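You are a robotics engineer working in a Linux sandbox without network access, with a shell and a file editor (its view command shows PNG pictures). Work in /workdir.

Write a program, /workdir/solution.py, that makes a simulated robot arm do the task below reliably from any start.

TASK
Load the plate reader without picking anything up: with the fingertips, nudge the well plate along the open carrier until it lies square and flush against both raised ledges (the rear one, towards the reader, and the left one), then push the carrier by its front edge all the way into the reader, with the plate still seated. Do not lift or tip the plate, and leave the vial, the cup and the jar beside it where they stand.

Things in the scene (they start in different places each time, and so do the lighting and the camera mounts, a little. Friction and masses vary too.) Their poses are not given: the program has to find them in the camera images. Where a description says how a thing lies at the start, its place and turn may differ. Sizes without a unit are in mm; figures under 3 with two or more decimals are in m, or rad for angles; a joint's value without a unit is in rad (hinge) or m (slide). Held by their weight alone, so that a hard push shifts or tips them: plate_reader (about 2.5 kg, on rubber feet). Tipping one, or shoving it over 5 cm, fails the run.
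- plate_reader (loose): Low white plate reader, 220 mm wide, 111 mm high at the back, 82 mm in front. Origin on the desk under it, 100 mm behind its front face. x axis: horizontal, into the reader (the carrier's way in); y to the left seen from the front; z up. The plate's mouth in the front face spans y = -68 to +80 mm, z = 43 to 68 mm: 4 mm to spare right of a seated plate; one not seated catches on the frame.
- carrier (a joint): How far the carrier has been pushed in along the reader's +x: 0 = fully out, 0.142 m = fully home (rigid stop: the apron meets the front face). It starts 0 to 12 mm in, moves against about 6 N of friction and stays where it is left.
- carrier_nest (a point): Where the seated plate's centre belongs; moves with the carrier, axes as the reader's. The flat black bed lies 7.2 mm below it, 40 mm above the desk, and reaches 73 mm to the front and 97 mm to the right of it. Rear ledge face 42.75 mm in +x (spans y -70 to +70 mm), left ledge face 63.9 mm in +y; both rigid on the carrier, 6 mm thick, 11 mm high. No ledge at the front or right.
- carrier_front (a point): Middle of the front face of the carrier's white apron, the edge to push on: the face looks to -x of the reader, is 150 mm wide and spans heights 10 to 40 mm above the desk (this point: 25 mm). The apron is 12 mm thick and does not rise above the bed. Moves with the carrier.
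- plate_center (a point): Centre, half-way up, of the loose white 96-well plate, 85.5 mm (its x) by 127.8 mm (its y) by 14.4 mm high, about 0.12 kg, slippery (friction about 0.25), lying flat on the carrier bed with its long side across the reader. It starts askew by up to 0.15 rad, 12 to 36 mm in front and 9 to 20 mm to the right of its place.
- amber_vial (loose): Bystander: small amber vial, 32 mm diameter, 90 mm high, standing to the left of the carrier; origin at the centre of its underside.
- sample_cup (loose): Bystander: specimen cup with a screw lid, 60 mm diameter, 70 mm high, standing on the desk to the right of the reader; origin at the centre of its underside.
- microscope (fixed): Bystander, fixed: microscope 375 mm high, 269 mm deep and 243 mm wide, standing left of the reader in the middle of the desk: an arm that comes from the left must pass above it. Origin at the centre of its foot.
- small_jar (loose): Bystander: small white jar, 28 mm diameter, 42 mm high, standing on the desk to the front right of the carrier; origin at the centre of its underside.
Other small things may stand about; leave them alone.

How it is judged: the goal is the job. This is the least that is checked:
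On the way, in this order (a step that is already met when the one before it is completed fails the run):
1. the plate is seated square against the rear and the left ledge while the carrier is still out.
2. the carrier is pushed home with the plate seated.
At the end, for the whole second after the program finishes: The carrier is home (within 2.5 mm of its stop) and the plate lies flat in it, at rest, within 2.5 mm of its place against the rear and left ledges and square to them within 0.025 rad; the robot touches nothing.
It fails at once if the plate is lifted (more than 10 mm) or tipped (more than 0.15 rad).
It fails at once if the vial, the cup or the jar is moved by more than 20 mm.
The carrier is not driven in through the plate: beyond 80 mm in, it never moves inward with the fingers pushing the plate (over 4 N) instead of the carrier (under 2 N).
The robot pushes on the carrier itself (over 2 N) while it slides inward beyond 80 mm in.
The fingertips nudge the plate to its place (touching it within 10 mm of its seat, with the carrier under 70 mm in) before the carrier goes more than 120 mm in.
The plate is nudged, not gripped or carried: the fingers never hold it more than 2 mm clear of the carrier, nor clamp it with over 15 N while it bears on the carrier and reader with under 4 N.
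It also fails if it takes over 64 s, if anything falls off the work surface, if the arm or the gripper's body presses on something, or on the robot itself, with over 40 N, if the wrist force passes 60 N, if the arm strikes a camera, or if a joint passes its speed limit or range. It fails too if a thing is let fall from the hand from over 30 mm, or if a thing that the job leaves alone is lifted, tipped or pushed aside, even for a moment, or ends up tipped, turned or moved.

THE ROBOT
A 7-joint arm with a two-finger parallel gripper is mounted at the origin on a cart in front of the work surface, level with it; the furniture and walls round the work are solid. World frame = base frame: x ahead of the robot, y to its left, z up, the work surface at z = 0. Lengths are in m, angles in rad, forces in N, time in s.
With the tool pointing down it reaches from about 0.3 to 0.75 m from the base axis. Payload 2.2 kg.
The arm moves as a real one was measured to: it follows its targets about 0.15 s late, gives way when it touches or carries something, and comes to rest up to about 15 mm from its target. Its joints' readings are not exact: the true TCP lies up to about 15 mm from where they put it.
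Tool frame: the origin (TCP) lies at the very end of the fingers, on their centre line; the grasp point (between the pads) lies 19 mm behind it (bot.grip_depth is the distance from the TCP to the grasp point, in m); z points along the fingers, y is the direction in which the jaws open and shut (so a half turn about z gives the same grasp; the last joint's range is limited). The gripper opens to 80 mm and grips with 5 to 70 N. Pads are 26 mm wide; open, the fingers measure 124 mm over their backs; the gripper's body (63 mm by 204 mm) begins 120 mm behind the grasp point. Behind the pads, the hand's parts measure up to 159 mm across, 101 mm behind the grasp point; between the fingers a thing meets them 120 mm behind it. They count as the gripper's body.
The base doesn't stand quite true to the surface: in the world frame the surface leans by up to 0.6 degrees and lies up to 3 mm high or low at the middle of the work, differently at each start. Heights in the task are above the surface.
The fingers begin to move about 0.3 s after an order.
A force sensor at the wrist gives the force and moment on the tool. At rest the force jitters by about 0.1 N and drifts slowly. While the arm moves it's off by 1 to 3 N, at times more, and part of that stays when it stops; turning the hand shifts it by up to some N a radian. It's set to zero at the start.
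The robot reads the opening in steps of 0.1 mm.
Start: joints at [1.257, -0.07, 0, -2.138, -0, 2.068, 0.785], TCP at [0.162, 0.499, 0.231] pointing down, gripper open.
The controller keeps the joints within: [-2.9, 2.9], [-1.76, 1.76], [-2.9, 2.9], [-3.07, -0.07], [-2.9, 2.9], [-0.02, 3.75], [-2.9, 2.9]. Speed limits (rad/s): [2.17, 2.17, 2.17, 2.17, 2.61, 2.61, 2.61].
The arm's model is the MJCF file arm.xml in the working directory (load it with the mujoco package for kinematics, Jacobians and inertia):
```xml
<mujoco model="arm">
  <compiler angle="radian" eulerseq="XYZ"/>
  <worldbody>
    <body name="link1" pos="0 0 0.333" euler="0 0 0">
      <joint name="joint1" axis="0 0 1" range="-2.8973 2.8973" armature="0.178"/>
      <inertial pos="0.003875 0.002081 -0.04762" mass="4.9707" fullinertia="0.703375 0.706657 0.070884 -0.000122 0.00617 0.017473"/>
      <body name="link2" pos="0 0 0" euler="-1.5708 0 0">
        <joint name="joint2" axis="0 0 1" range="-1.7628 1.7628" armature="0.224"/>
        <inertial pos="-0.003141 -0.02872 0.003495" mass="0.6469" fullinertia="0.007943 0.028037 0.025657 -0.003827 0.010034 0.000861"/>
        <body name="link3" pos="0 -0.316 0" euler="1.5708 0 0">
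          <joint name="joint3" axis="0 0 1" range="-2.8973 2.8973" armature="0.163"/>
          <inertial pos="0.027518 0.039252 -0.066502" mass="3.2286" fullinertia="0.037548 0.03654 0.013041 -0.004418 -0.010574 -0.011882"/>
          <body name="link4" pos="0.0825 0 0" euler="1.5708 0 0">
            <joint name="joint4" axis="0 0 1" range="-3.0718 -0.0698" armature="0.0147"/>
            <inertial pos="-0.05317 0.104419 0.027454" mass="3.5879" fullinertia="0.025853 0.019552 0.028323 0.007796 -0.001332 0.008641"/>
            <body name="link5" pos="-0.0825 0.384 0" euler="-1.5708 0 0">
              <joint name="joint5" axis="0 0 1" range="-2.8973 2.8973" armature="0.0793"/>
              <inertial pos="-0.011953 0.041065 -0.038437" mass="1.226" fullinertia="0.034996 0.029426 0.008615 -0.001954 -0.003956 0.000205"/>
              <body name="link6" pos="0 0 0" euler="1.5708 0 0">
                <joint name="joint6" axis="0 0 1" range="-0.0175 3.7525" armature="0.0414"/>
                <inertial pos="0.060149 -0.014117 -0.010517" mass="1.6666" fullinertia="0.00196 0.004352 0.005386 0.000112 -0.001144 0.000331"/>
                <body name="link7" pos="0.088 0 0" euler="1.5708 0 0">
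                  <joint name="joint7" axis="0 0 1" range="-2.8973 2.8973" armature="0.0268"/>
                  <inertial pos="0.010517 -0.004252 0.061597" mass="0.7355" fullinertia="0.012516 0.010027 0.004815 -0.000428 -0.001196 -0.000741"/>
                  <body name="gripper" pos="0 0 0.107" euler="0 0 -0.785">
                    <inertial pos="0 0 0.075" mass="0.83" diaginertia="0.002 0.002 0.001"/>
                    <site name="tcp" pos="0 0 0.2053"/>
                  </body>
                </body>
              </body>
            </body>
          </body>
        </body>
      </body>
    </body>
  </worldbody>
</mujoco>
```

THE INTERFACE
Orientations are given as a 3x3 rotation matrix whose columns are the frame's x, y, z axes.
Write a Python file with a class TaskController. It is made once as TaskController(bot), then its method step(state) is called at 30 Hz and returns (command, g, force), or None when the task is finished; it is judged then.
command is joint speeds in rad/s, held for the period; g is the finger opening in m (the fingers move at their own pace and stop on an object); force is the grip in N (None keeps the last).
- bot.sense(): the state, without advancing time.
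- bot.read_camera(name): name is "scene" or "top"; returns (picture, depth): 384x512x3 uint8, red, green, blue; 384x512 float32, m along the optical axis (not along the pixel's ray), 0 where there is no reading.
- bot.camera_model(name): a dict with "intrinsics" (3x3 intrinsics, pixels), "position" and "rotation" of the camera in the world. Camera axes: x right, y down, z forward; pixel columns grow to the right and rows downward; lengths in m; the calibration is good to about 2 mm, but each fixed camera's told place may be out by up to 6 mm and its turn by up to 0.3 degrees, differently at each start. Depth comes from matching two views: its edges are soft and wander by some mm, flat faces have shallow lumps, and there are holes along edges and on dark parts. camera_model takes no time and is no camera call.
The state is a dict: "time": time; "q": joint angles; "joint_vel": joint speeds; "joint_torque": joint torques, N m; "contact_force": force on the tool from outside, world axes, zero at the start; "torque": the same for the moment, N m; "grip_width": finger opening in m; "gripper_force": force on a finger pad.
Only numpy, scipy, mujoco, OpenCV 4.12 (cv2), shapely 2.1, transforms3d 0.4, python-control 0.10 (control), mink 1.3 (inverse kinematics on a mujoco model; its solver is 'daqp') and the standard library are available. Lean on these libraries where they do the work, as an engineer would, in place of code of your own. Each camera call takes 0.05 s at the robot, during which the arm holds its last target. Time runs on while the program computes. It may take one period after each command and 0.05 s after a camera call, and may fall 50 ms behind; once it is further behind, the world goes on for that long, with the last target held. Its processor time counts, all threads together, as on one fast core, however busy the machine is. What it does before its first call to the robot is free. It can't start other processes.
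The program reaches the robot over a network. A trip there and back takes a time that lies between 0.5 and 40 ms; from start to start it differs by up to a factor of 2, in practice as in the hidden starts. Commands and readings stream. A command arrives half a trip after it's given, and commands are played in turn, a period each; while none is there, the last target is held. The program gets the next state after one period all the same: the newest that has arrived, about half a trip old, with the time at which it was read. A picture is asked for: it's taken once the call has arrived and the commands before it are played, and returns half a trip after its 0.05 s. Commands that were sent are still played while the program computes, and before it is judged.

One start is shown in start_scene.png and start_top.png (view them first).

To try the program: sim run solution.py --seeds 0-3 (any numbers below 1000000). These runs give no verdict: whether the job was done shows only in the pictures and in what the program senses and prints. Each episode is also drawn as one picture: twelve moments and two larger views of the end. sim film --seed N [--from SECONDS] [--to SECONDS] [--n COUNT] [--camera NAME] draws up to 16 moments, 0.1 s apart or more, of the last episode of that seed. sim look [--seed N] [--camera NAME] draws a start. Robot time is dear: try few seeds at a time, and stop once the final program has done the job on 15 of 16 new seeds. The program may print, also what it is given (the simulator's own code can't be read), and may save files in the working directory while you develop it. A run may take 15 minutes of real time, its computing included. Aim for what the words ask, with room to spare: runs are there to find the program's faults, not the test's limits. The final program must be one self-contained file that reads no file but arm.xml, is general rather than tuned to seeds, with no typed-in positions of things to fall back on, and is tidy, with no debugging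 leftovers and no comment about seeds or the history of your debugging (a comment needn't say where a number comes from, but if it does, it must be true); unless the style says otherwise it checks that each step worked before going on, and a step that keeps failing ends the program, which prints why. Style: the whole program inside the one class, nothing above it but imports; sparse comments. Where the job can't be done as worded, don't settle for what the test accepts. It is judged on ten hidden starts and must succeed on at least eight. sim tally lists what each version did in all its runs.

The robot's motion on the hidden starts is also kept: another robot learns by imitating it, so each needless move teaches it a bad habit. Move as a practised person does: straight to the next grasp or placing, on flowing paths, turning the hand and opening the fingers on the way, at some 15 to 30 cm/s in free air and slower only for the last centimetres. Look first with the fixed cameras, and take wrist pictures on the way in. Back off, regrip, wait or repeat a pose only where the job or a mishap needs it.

View /workdir/start_scene.png

View /workdir/start_top.png

```bash
cd /workdir; ls -la; sim --help; sim run --help; sim look --help; sim film --help; nproc
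```

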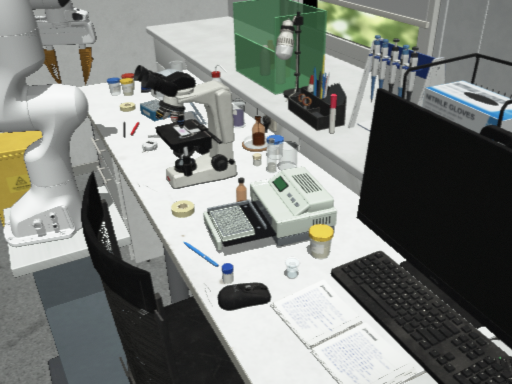

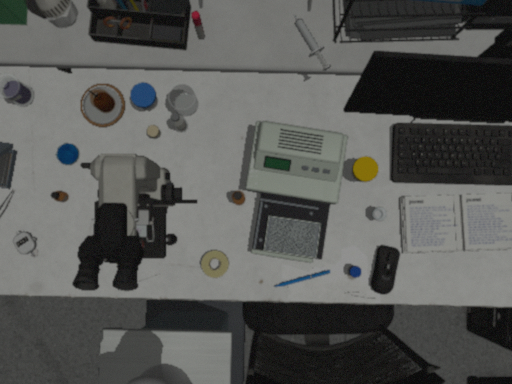

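```text
total 584
drwxr-xr-x  3 agent agent   4096 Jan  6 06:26 .
drwxr-xr-x 23 root  root    4096 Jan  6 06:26 ..
-rw-r--r--  1 agent agent   2539 Jan  1  1970 arm.xml
drwxr-xr-x  2 agent agent   4096 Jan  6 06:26 pics
-rw-r--r--  1 agent agent 284100 Jan  1  1970 start_scene.png
-rw-r--r--  1 agent agent 293951 Jan  1  1970 start_top.png
usage: sim [-h] {run,look,film,tally} ...

positional arguments:
  {run,look,film,tally}

options:
  -h, --help            show this help message and exit
usage: sim run [-h] [--seeds SEEDS] [--film] program

positional arguments:
  program

options:
  -h, --help     show this help message and exit
  --seeds SEEDS
  --film
usage: sim look [-h] [--seed SEED] [--camera CAMERA]

options:
  -h, --help       show this help message and exit
  --seed SEED
  --camera CAMERA
usage: sim film [-h] [--seed SEED] [--from START] [--to STOP] [--n N]
                [--camera CAMERA]

options:
  -h, --help       show this help message and exit
  --seed SEED
  --from START
  --to STOP
  --n N
  --camera CAMERA
4
```

```bash
cd /workdir; mkdir -p data; cat > grab.py <<'E'
import numpy as np, pickle, time, os
class TaskController:
    def __init__(s, bot):
        s.bot=bot
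        d={}
        for n in ("top","scene"):
            d[n]=[bot.read_camera(n) for _ in range(3)]
            d[n+"_m"]=bot.camera_model(n)
        d['s']=bot.sense()
        k=len(os.listdir('data'))
        pickle.dump(d,open(f'data/g{k}.pkl','wb'))
        print(k,d['top_m'],d['scene_m'],d['s'],[a for a in dir(bot) if a[0]!='_'])
    def step(s,state): return None
E
sim run grab.py --seeds 0-5; ls data pics; python -c "import matplotlib; print(matplotlib.__version__)"
```

```text
seed 0: ran (1.62 s)
  peaks (forces smoothed over 0.04 s; joint_speed as a share of its limit): {'wrist_N': 0.05, 'joint_speed': 0.0}
  printed:
    2 {'intrinsics': array([[551.13514062,   0.        , 261.91608496],
           [  0.        , 551.13514062, 191.05112844],
           [  0.        ,   0.        ,   1.        ]]), 'position': array([ 0.38690313, -0.20984611,  1.3727762 ]), 'rotation': array([[ 0.00267266, -0.99601879,  0.08910344],
           [-0.99998907, -0.00232014,  0.00405964],
           [-0.00383674, -0.08911332, -0.9960141 ]])} {'intrinsics': array([[502.73616502,   0.        , 253.25509968],
           [  0.        , 502.73616502, 196.47309567],
           [  0.        ,   0.        ,   1.        ]]), 'position': array([-0.03143363, -1.33786589,  0.7608032 ]), 'rotation': array([[ 0.89988148, -0.24034   ,  0.3639368 ],
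           [-0.43504226, -0.43563435,  0.78801075],
           [-0.03084713, -0.86744417, -0.49657735]])} {'time': 0.325, 'q': array([ 1.25700197e+00, -7.07487434e-02, -1.34645464e-05, -2.13989009e+00,
            1.85528351e-05,  2.06780414e+00,  7.84991346e-01]), 'joint_vel': array([-1.73862992e-04, -7.64664089e-04,  3.16169818e-03,  3.08443052e-04,
            1.10276938e-04,  7.74238649e-05,  1.20451181e-03]), 'joint_torque': array([ -0.03350914, -27.96281022,  -0.11508978,  22.87842473,
             0.5674204 ,   2.45639545,   0.05219029]), 'contact_force': array([-0.03422325,  0.05497805,  0.07965571]), 'torque': array([-0.00298049,  0.00470772,  0.00572931]), 'gripper_force': 0.0, 'grip_width': 0.080456} ['Unreachable', 'camera_model', 'grip_depth', 'read_camera', 'sense']
seed 1: ran (1.62 s)
  peaks (forces smoothed over 0.04 s; joint_speed as a share of its limit): {'wrist_N': 0.03, 'joint_speed': 0.0}
  printed:
    3 {'intrinsics': array([[551.13514062,   0.        , 261.91608496],
           [  0.        , 551.13514062, 191.05112844],
           [  0.        ,   0.        ,   1.        ]]), 'position': array([ 0.39775119, -0.2121481 ,  1.36622688]), 'rotation': array([[-0.01923333, -0.99821946,  0.05646224],
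           [-0.99979672,  0.0188606 , -0.00712688],
           [ 0.00604928, -0.05658783, -0.9983793 ]])} {'intrinsics': array([[502.73616502,   0.        , 253.25509968],
           [  0.        , 502.73616502, 196.47309567],
           [  0.        ,   0.        ,   1.        ]]), 'position': array([-0.00902428, -1.31480826,  0.77157038]), 'rotation': array([[ 0.90121918, -0.22607744,  0.36972013],
           [-0.43325964, -0.45135205,  0.78010731],
           [-0.00949073, -0.86323248, -0.50471736]])} {'time': 0.325, 'q': array([ 1.25700887e+00, -7.07372484e-02,  7.41460443e-06, -2.13989584e+00,
           -1.99801348e-06,  2.06779828e+00,  7.85000892e-01]), 'joint_vel': array([ 0.00383647,  0.0001558 , -0.00053432,  0.0006712 ,  0.00207797,
           -0.00232099, -0.00281779]), 'joint_torque': array([ -0.2139869 , -27.72462443,  -0.28910291,  22.96968829,
             0.57097836,   2.46262362,   0.05486474]), 'contact_force': array([-0.00513544,  0.05819113,  0.01298299]), 'torque': array([ 0.00336247, -0.00335151, -0.00264072]), 'gripper_force': 0.0, 'grip_width': 0.080456} ['Unreachable', 'camera_model', 'grip_depth', 'read_camera', 'sense']
seed 2: ran (1.63 s)
  peaks (forces smoothed over 0.04 s; joint_speed as a share of its limit): {'wrist_N': 0.04, 'joint_speed': 0.0}
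  printed:
    0 {'intrinsics': array([[551.13514062,   0.        , 261.91608496],
           [  0.        , 551.13514062, 191.05112844],
           [  0.        ,   0.        ,   1.        ]]), 'position': array([ 0.37026093, -0.23009235,  1.39354366]), 'rotation': array([[-0.02934935, -0.99568047,  0.08808533],
           [-0.99949266,  0.03032357,  0.00974199],
           [-0.01237097, -0.08775472, -0.99606529]])} {'intrinsics': array([[502.73616502,   0.        , 253.25509968],
           [  0.        , 502.73616502, 196.47309567],
           [  0.        ,   0.        ,   1.        ]]), 'position': array([-0.03758367, -1.33924335,  0.76355789]), 'rotation': array([[ 0.90489198, -0.21054403,  0.36992124],
           [-0.42562988, -0.45395768,  0.78279092],
           [ 0.00311663, -0.86579076, -0.5003965 ]])} {'time': 0.3333, 'q': array([ 1.25699284e+00, -7.07294174e-02, -1.34418486e-05, -2.13989842e+00,
           -1.62440380e-05,  2.06782224e+00,  7.84994111e-01]), 'joint_vel': array([ 0.00012227,  0.00090324,  0.00087178, -0.0017945 ,  0.00239523,
            0.00116928,  0.00328924]), 'joint_torque': array([ -0.0283771 , -27.99255167,  -0.05599197,  22.88080778,
             0.59609329,   2.44231122,   0.05118743]), 'contact_force': array([ 0.06474582, -0.11480734, -0.05239071]), 'torque': array([-0.00265051,  0.00827999,  0.00307264]), 'gripper_force': 0.0, 'grip_width': 0.080456} ['Unreachable', 'camera_model', 'grip_depth', 'read_camera', 'sense']
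seed 3: ran (1.63 s)
  peaks (forces smoothed over 0.04 s; joint_speed as a share of its limit): {'wrist_N': 0.04, 'joint_speed': 0.0}
  printed:
    1 {'intrinsics': array([[551.13514062,   0.        , 261.91608496],
           [  0.        , 551.13514062, 191.05112844],
           [  0.        ,   0.        ,   1.        ]]), 'position': array([ 0.37418948, -0.22484161,  1.38582027]), 'rotation': array([[-0.01244659, -0.99652765,  0.08232695],
           [-0.99990174,  0.01293506,  0.00540261],
           [-0.00644875, -0.08225162, -0.99659073]])} {'intrinsics': array([[502.73616502,   0.        , 253.25509968],
           [  0.        , 502.73616502, 196.47309567],
           [  0.        ,   0.        ,   1.        ]]), 'position': array([-0.03433319, -1.32445859,  0.7663537 ]), 'rotation': array([[ 0.91353554, -0.17667846,  0.36638441],
           [-0.40557071, -0.46443894,  0.78727941],
           [ 0.03106787, -0.86780251, -0.49593708]])} {'time': 0.3333, 'q': array([ 1.25700203e+00, -7.07144790e-02,  1.11519673e-05, -2.13988183e+00,
            5.45735236e-06,  2.06782460e+00,  7.85010860e-01]), 'joint_vel': array([ 3.49535315e-03,  1.91292702e-05,  9.00274775e-04, -2.18764024e-03,
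            7.42359561e-04,  7.40358316e-04, -6.05277718e-04]), 'joint_torque': array([  0.2284592 , -27.95964983,   0.20311892,  22.89727776,
             0.59323495,   2.45531247,   0.06814753]), 'contact_force': array([-0.08930181,  0.02777197,  0.10143879]), 'torque': array([-0.00161317,  0.00345174,  0.00328022]), 'gripper_force': 0.0, 'grip_width': 0.080456} ['Unreachable', 'camera_model', 'grip_depth', 'read_camera', 'sense']
seed 4: ran (1.62 s)
  peaks (forces smoothed over 0.04 s; joint_speed as a share of its limit): {'wrist_N': 0.03, 'joint_speed': 0.0}
  printed:
    4 {'intrinsics': array([[551.13514062,   0.        , 261.91608496],
           [  0.        , 551.13514062, 191.05112844],
           [  0.        ,   0.        ,   1.        ]]), 'position': array([ 0.39664151, -0.21228371,  1.36568546]), 'rotation': array([[-0.03282955, -0.99580101,  0.08545509],
           [-0.99943159,  0.03205289, -0.01044514],
           [ 0.0076622 , -0.08574943, -0.99628727]])} {'intrinsics': array([[502.73616502,   0.        , 253.25509968],
           [  0.        , 502.73616502, 196.47309567],
           [  0.        ,   0.        ,   1.        ]]), 'position': array([-0.01552506, -1.31002888,  0.7964771 ]), 'rotation': array([[ 0.90373691, -0.22659342,  0.36320108],
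           [-0.42808541, -0.47523168,  0.76869873],
           [-0.00157741, -0.85018249, -0.52648575]])} {'time': 0.3167, 'q': array([ 1.25698663e+00, -7.07404843e-02, -1.98558702e-05, -2.13989207e+00,
            2.82099708e-06,  2.06781918e+00,  7.85002193e-01]), 'joint_vel': array([ 0.00535574,  0.00188725, -0.00085371, -0.00186591,  0.00094395,
            0.00158884,  0.00085948]), 'joint_torque': array([ -0.17405873, -27.72764094,  -0.22752799,  22.94740597,
             0.56893532,   2.4624413 ,   0.0539001 ]), 'contact_force': array([0.04979948, 0.01977281, 0.16114985]), 'torque': array([ 0.00788994, -0.00500736,  0.00277059]), 'gripper_force': 0.0, 'grip_width': 0.080456} ['Unreachable', 'camera_model', 'grip_depth', 'read_camera', 'sense']
seed 5: ran (1.62 s)
  peaks (forces smoothed over 0.04 s; joint_speed as a share of its limit): {'wrist_N': 0.02, 'joint_speed': 0.0}
  printed:
    5 {'intrinsics': array([[551.13514062,   0.        , 261.91608496],
           [  0.        , 551.13514062, 191.05112844],
           [  0.        ,   0.        ,   1.        ]]), 'position': array([ 0.36331064, -0.22646355,  1.39128156]), 'rotation': array([[-0.01983501, -0.99508038,  0.097065  ],
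           [-0.99978194,  0.02037502,  0.00457527],
           [-0.00653046, -0.09695309, -0.99526753]])} {'intrinsics': array([[502.73616502,   0.        , 253.25509968],
           [  0.        , 502.73616502, 196.47309567],
           [  0.        ,   0.        ,   1.        ]]), 'position': array([-0.02452413, -1.31248736,  0.75537394]), 'rotation': array([[ 0.89526727, -0.22884391,  0.3822656 ],
           [-0.44521487, -0.427286  ,  0.78689923],
           [-0.01674036, -0.87467545, -0.48441988]])} {'time': 0.325, 'q': array([ 1.25700691e+00, -7.07361842e-02,  1.18080193e-06, -2.13989586e+00,
           -3.49194308e-06,  2.06781929e+00,  7.85017386e-01]), 'joint_vel': array([-0.0001747 ,  0.00266969, -0.00298146, -0.00240172, -0.00186542,
            0.00230351, -0.0019929 ]), 'joint_torque': array([ -0.09588336, -28.01802076,  -0.17107804,  22.84623581,
             0.53312351,   2.48428529,   0.07787316]), 'contact_force': array([-0.10614994,  0.01681991, -0.03630387]), 'torque': array([-0.00294501,  0.00105272,  0.00476679]), 'gripper_force': 0.0, 'grip_width': 0.080456} ['Unreachable', 'camera_model', 'grip_depth', 'read_camera', 'sense']
6 run
data:
g0.pkl
g1.pkl
g2.pkl
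g3.pkl
g4.pkl
g5.pkl

pics:
3.11.2
```

```bash
cd /workdir; cat > v.py <<'E'
import pickle,numpy as np,cv2,matplotlib.pyplot as plt
fig,ax=plt.subplots(4,3,figsize=(18,22))
def cloud(dep,m):
    v,u=np.mgrid[:384,:512]; K=m['intrinsics']
    p=np.stack([(u-K[0,2])/K[0,0]*dep,(v-K[1,2])/K[1,1]*dep,dep],-1)
    p=p@m['rotation'].T+m['position']; p[dep==0]=np.nan; return p
for i in range(6):
    d=pickle.load(open(f'data/g{i}.pkl','rb'))
    im,dep=d['top'][0]; P=cloud(dep,d['top_m'])
    a=ax[i//3*2,i%3];a.imshow(im);a.set_xlim(210,390);a.set_ylim(290,100)
    a=ax[i//3*2+1,i%3];a.imshow(P[...,2],vmin=-.01,vmax=.12,cmap='turbo');a.set_xlim(210,390);a.set_ylim(290,100)
plt.tight_layout();plt.savefig('v.png',dpi=80)
fig,ax=plt.subplots(4,3,figsize=(18,18))
for i in range(6):
    d=pickle.load(open(f'data/g{i}.pkl','rb'))
    im,dep=d['scene'][0]; P=cloud(dep,d['scene_m'])
    a=ax[i//3*2,i%3];a.imshow(im);a.set_xlim(170,370);a.set_ylim(300,140)
    a=ax[i//3*2+1,i%3];a.imshow(P[...,2],vmin=-.01,vmax=.12,cmap='turbo');a.set_xlim(170,370);a.set_ylim(300,140)
plt.tight_layout();plt.savefig('v2.png',dpi=80)
E
python v.py
```

View /workdir/v.png

View /workdir/v2.png

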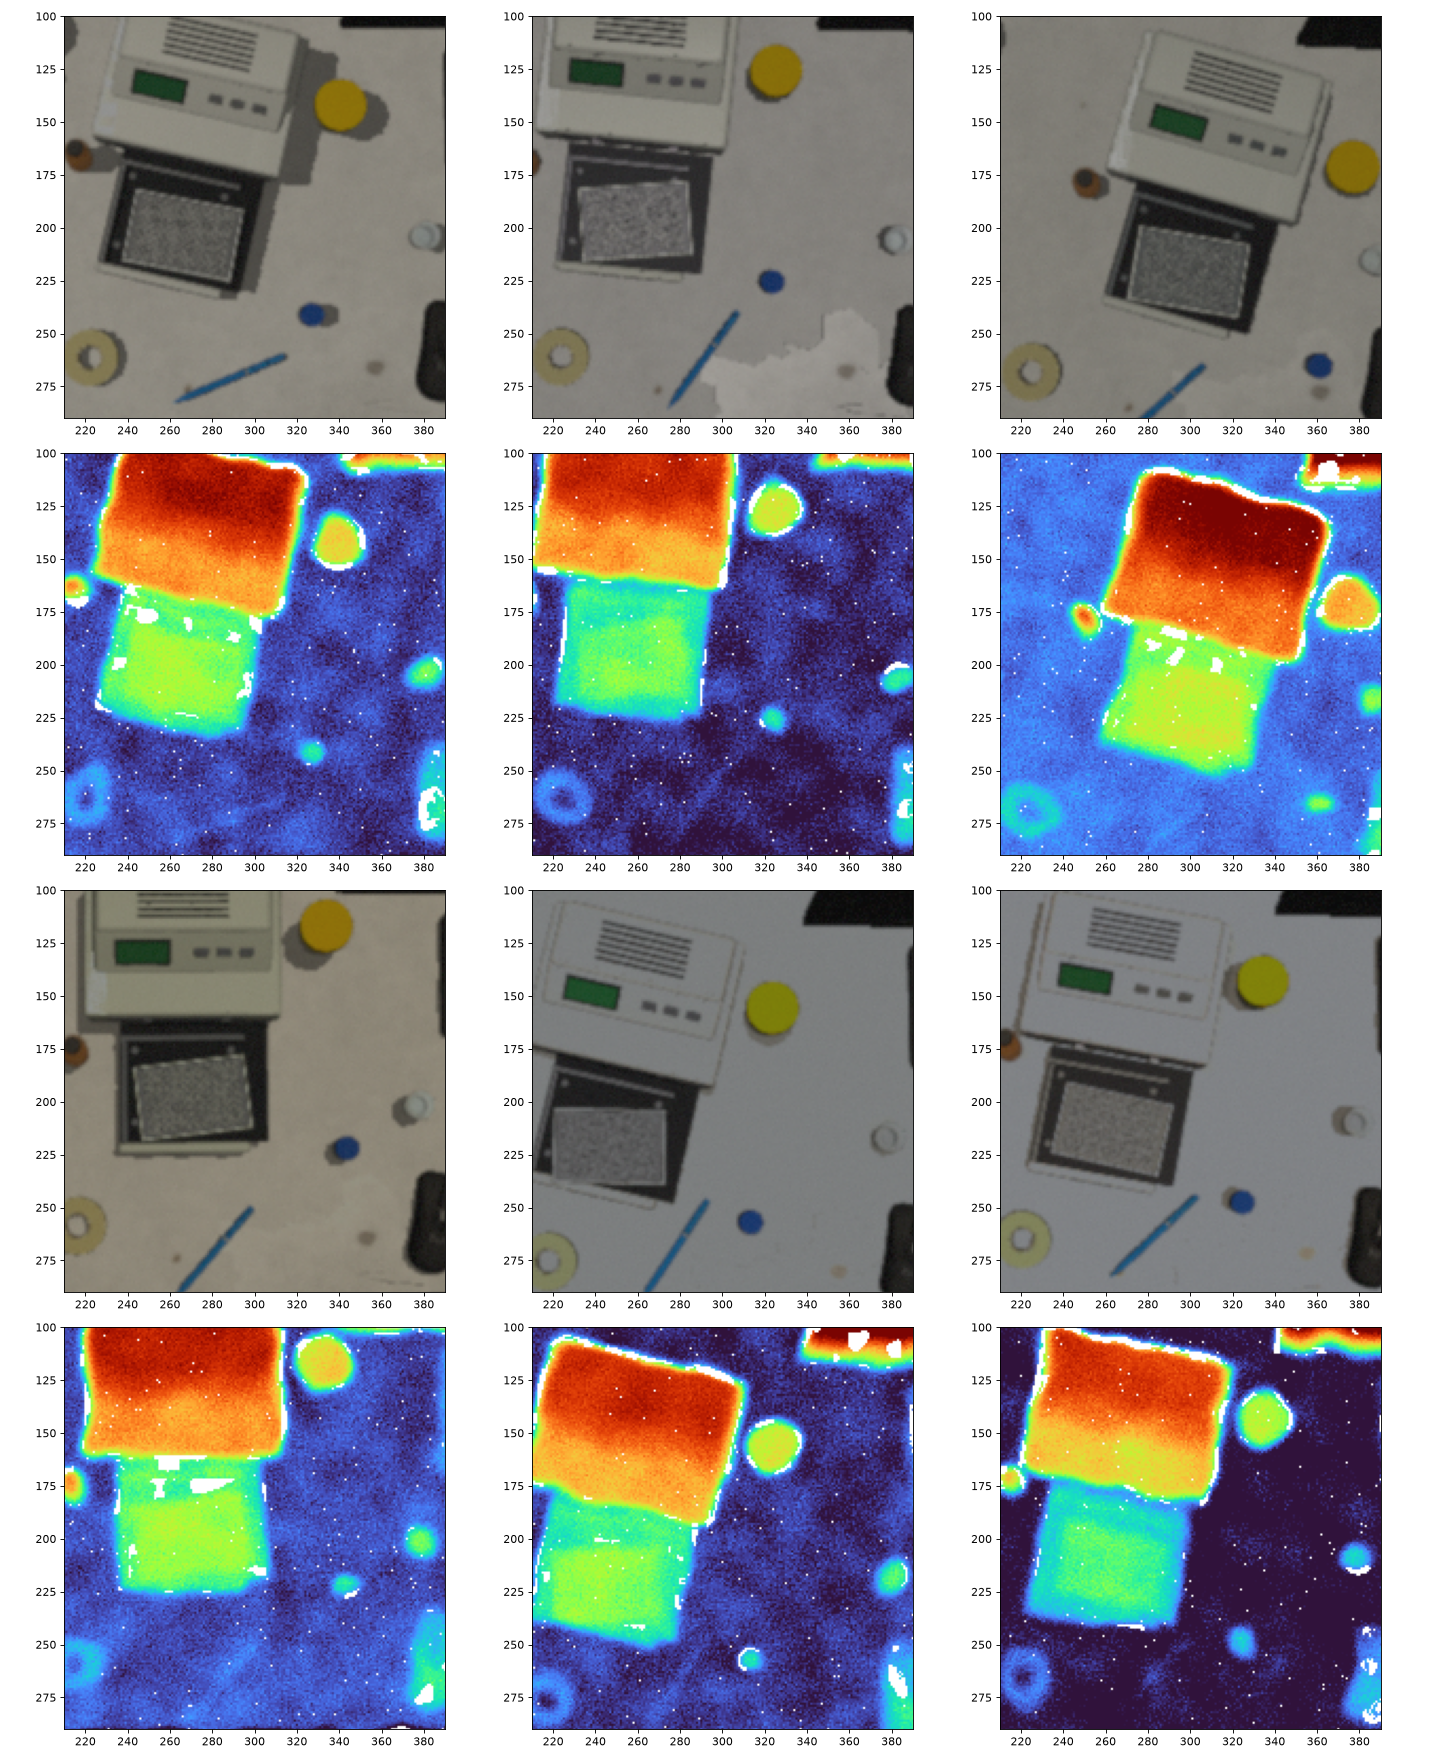

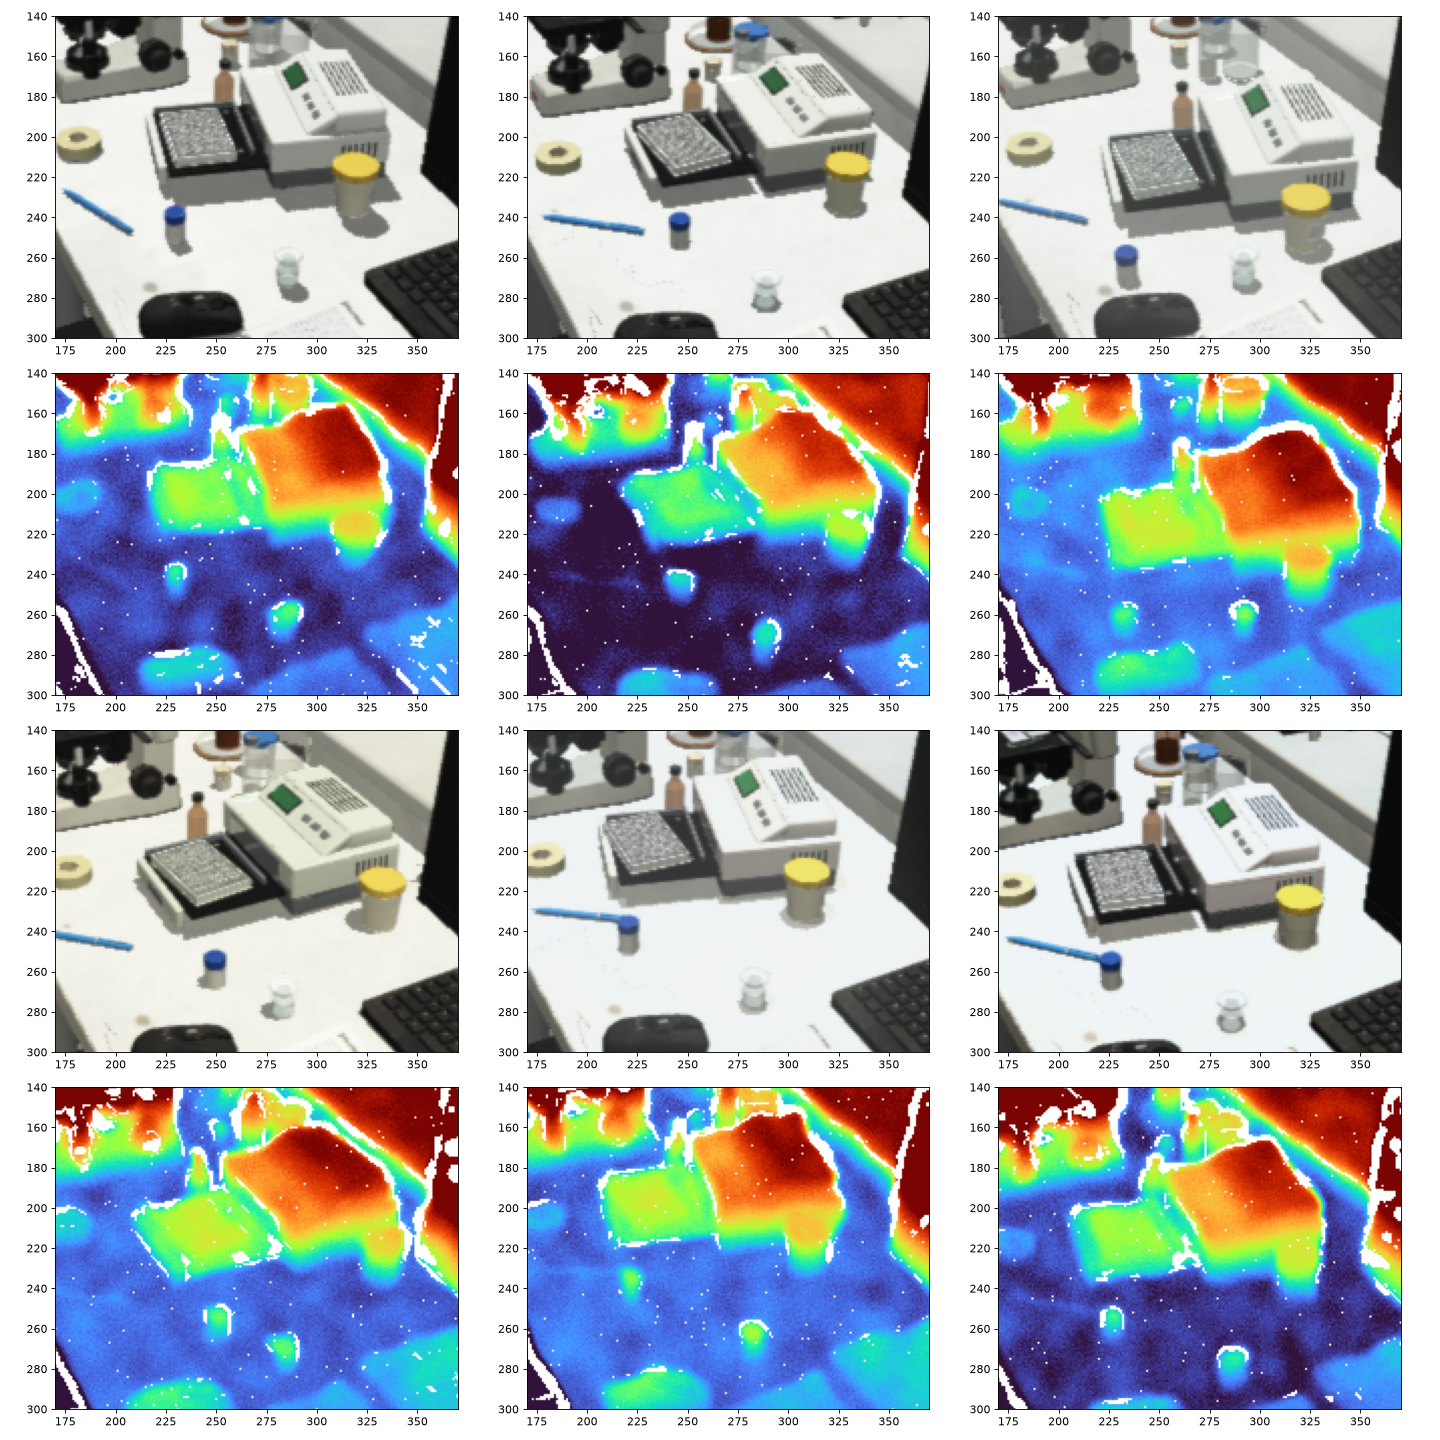

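```bash
cd /workdir; cat > p1.py <<'E'
import pickle,numpy as np,cv2,matplotlib.pyplot as plt,time
from scipy import ndimage as ni
def cloud(dep,m):
    v,u=np.mgrid[:384,:512]; K=m['intrinsics']
    p=np.stack([(u-K[0,2])/K[0,0]*dep,(v-K[1,2])/K[1,1]*dep,dep],-1)
    return (p@m['rotation'].T+m['position'])[dep>0]
def proj(m,P):
    c=(P-m['position'])@m['rotation']; c=c@m['intrinsics'].T; return c[...,:2]/c[...,2:]
def Rz(a): return np.array([[np.cos(a),-np.sin(a),0],[np.sin(a),np.cos(a),0],[0,0,1]])
def coarse(dep,m):
    P=cloud(dep,m); Q=P[::7]; Q=Q[abs(Q[:,2])<.025]; A=np.c_[Q[:,:2],np.ones(len(Q))]
    k=np.ones(len(Q),bool)
    for t in (.01,.006,.004,.004):
        c=np.linalg.lstsq(A[k],Q[k,2],rcond=None)[0]; k=abs(A@c-Q[:,2])<t
    h=np.clip(P[:,2]-P[:,:2]@c[:2]-c[2],0,.15)
    s=.006; bins=[np.arange(0,1.,s),np.arange(-.9,.9,s)]
    n=np.histogram2d(*P[:,:2].T,bins)[0]; H=(np.histogram2d(*P[:,:2].T,bins,weights=h)[0]/np.maximum(n,1)).astype('f4')
    g=np.stack(np.mgrid[-36:37,-36:37],-1)*s; best=(9e9,)
    for a in np.arange(-.9,.9,.05):
        x,y=np.moveaxis(g@Rz(a)[:2,:2],-1,0)
        T=np.where((x>0)&(abs(y)<.11),np.interp(x,[.04,.1],[.082,.111]),0)+.047*((x<=0)&(x>-.148)&(y>-.097)&(y<.072))
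        M=(x>-.175)&(x<.15)&(abs(y)<.125)
        r=cv2.matchTemplate(H,T.astype('f4'),cv2.TM_SQDIFF,mask=M.astype('f4'))
        i=np.unravel_index(r.argmin(),r.shape); best=min(best,(np.sqrt(r[i]/M.sum()),a,bins[0][i[0]+36]+s/2,bins[1][i[1]+36]+s/2))
    return best,c
if __name__=='__main__':
  fig,ax=plt.subplots(2,3,figsize=(21,16))
  for i in range(6):
    d=pickle.load(open(f'data/g{i}.pkl','rb')); m=d['top_m']
    t=time.time();b,c=coarse(d['top'][0][1],m);print(b,c,time.time()-t)
    print(np.std(d['top'][0][0].astype(float)-d['top'][1][0]), np.median(abs(d['top'][0][1]-d['top'][1][1])))
    o=np.array([b[2],b[3],c@[b[2],b[3],1]])+Rz(b[1])@[-.063,0,0]
    X,Y=np.mgrid[.14:-.11:-.0005,.12:-.12:-.0005]
    uv=proj(m,np.stack([X,Y,X*0+.045],-1)@Rz(b[1]).T+o).astype('f4')
    im=np.mean([x[0] for x in d['top']],0).astype('f4')
    a=ax.flat[i];a.imshow(np.clip(cv2.remap(im,uv[...,0],uv[...,1],cv2.INTER_CUBIC)/160,0,1),extent=[120,-120,-110,140])
  plt.tight_layout();plt.savefig('v.png',dpi=75)
E
python p1.py
```

View /workdir/v.png

```text
(np.float64(0.012930837931178147), np.float64(-0.24999999999999944), np.float64(0.549), np.float64(-0.23099999999999943)) [ 0.00729014  0.00467484 -0.00050262] 0.12934374809265137
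2.844080297673946 0.003994286
(np.float64(0.013731938561473324), np.float64(-0.14999999999999936), np.float64(0.561), np.float64(-0.2009999999999994)) [ 0.01207292 -0.00421414 -0.01058265] 0.11233162879943848
2.861265722374253 0.00393939
(np.float64(0.013252071328030603), np.float64(-0.24999999999999944), np.float64(0.519), np.float64(-0.3089999999999995)) [0.00075193 0.003805   0.01039401] 0.11152863502502441
2.8424815706523945 0.00385046
(np.float64(0.013381564569920252), np.float64(-0.04999999999999927), np.float64(0.543), np.float64(-0.23099999999999943)) [-0.00617921 -0.00102486  0.00518925] 0.11358642578125
2.8426976894604796 0.0038134456
(np.float64(0.012768174343805729), np.float64(-0.24999999999999944), np.float64(0.531), np.float64(-0.2009999999999994)) [-0.00344567 -0.00534068 -0.00233103] 0.11348557472229004
2.8523449627834596 0.0037834048
(np.float64(0.014281731223442347), np.float64(-0.1999999999999994), np.float64(0.531), np.float64(-0.22499999999999942)) [ 0.00241518  0.00418372 -0.00958268] 0.11459875106811523
2.83221396134942 0.0039432645
```

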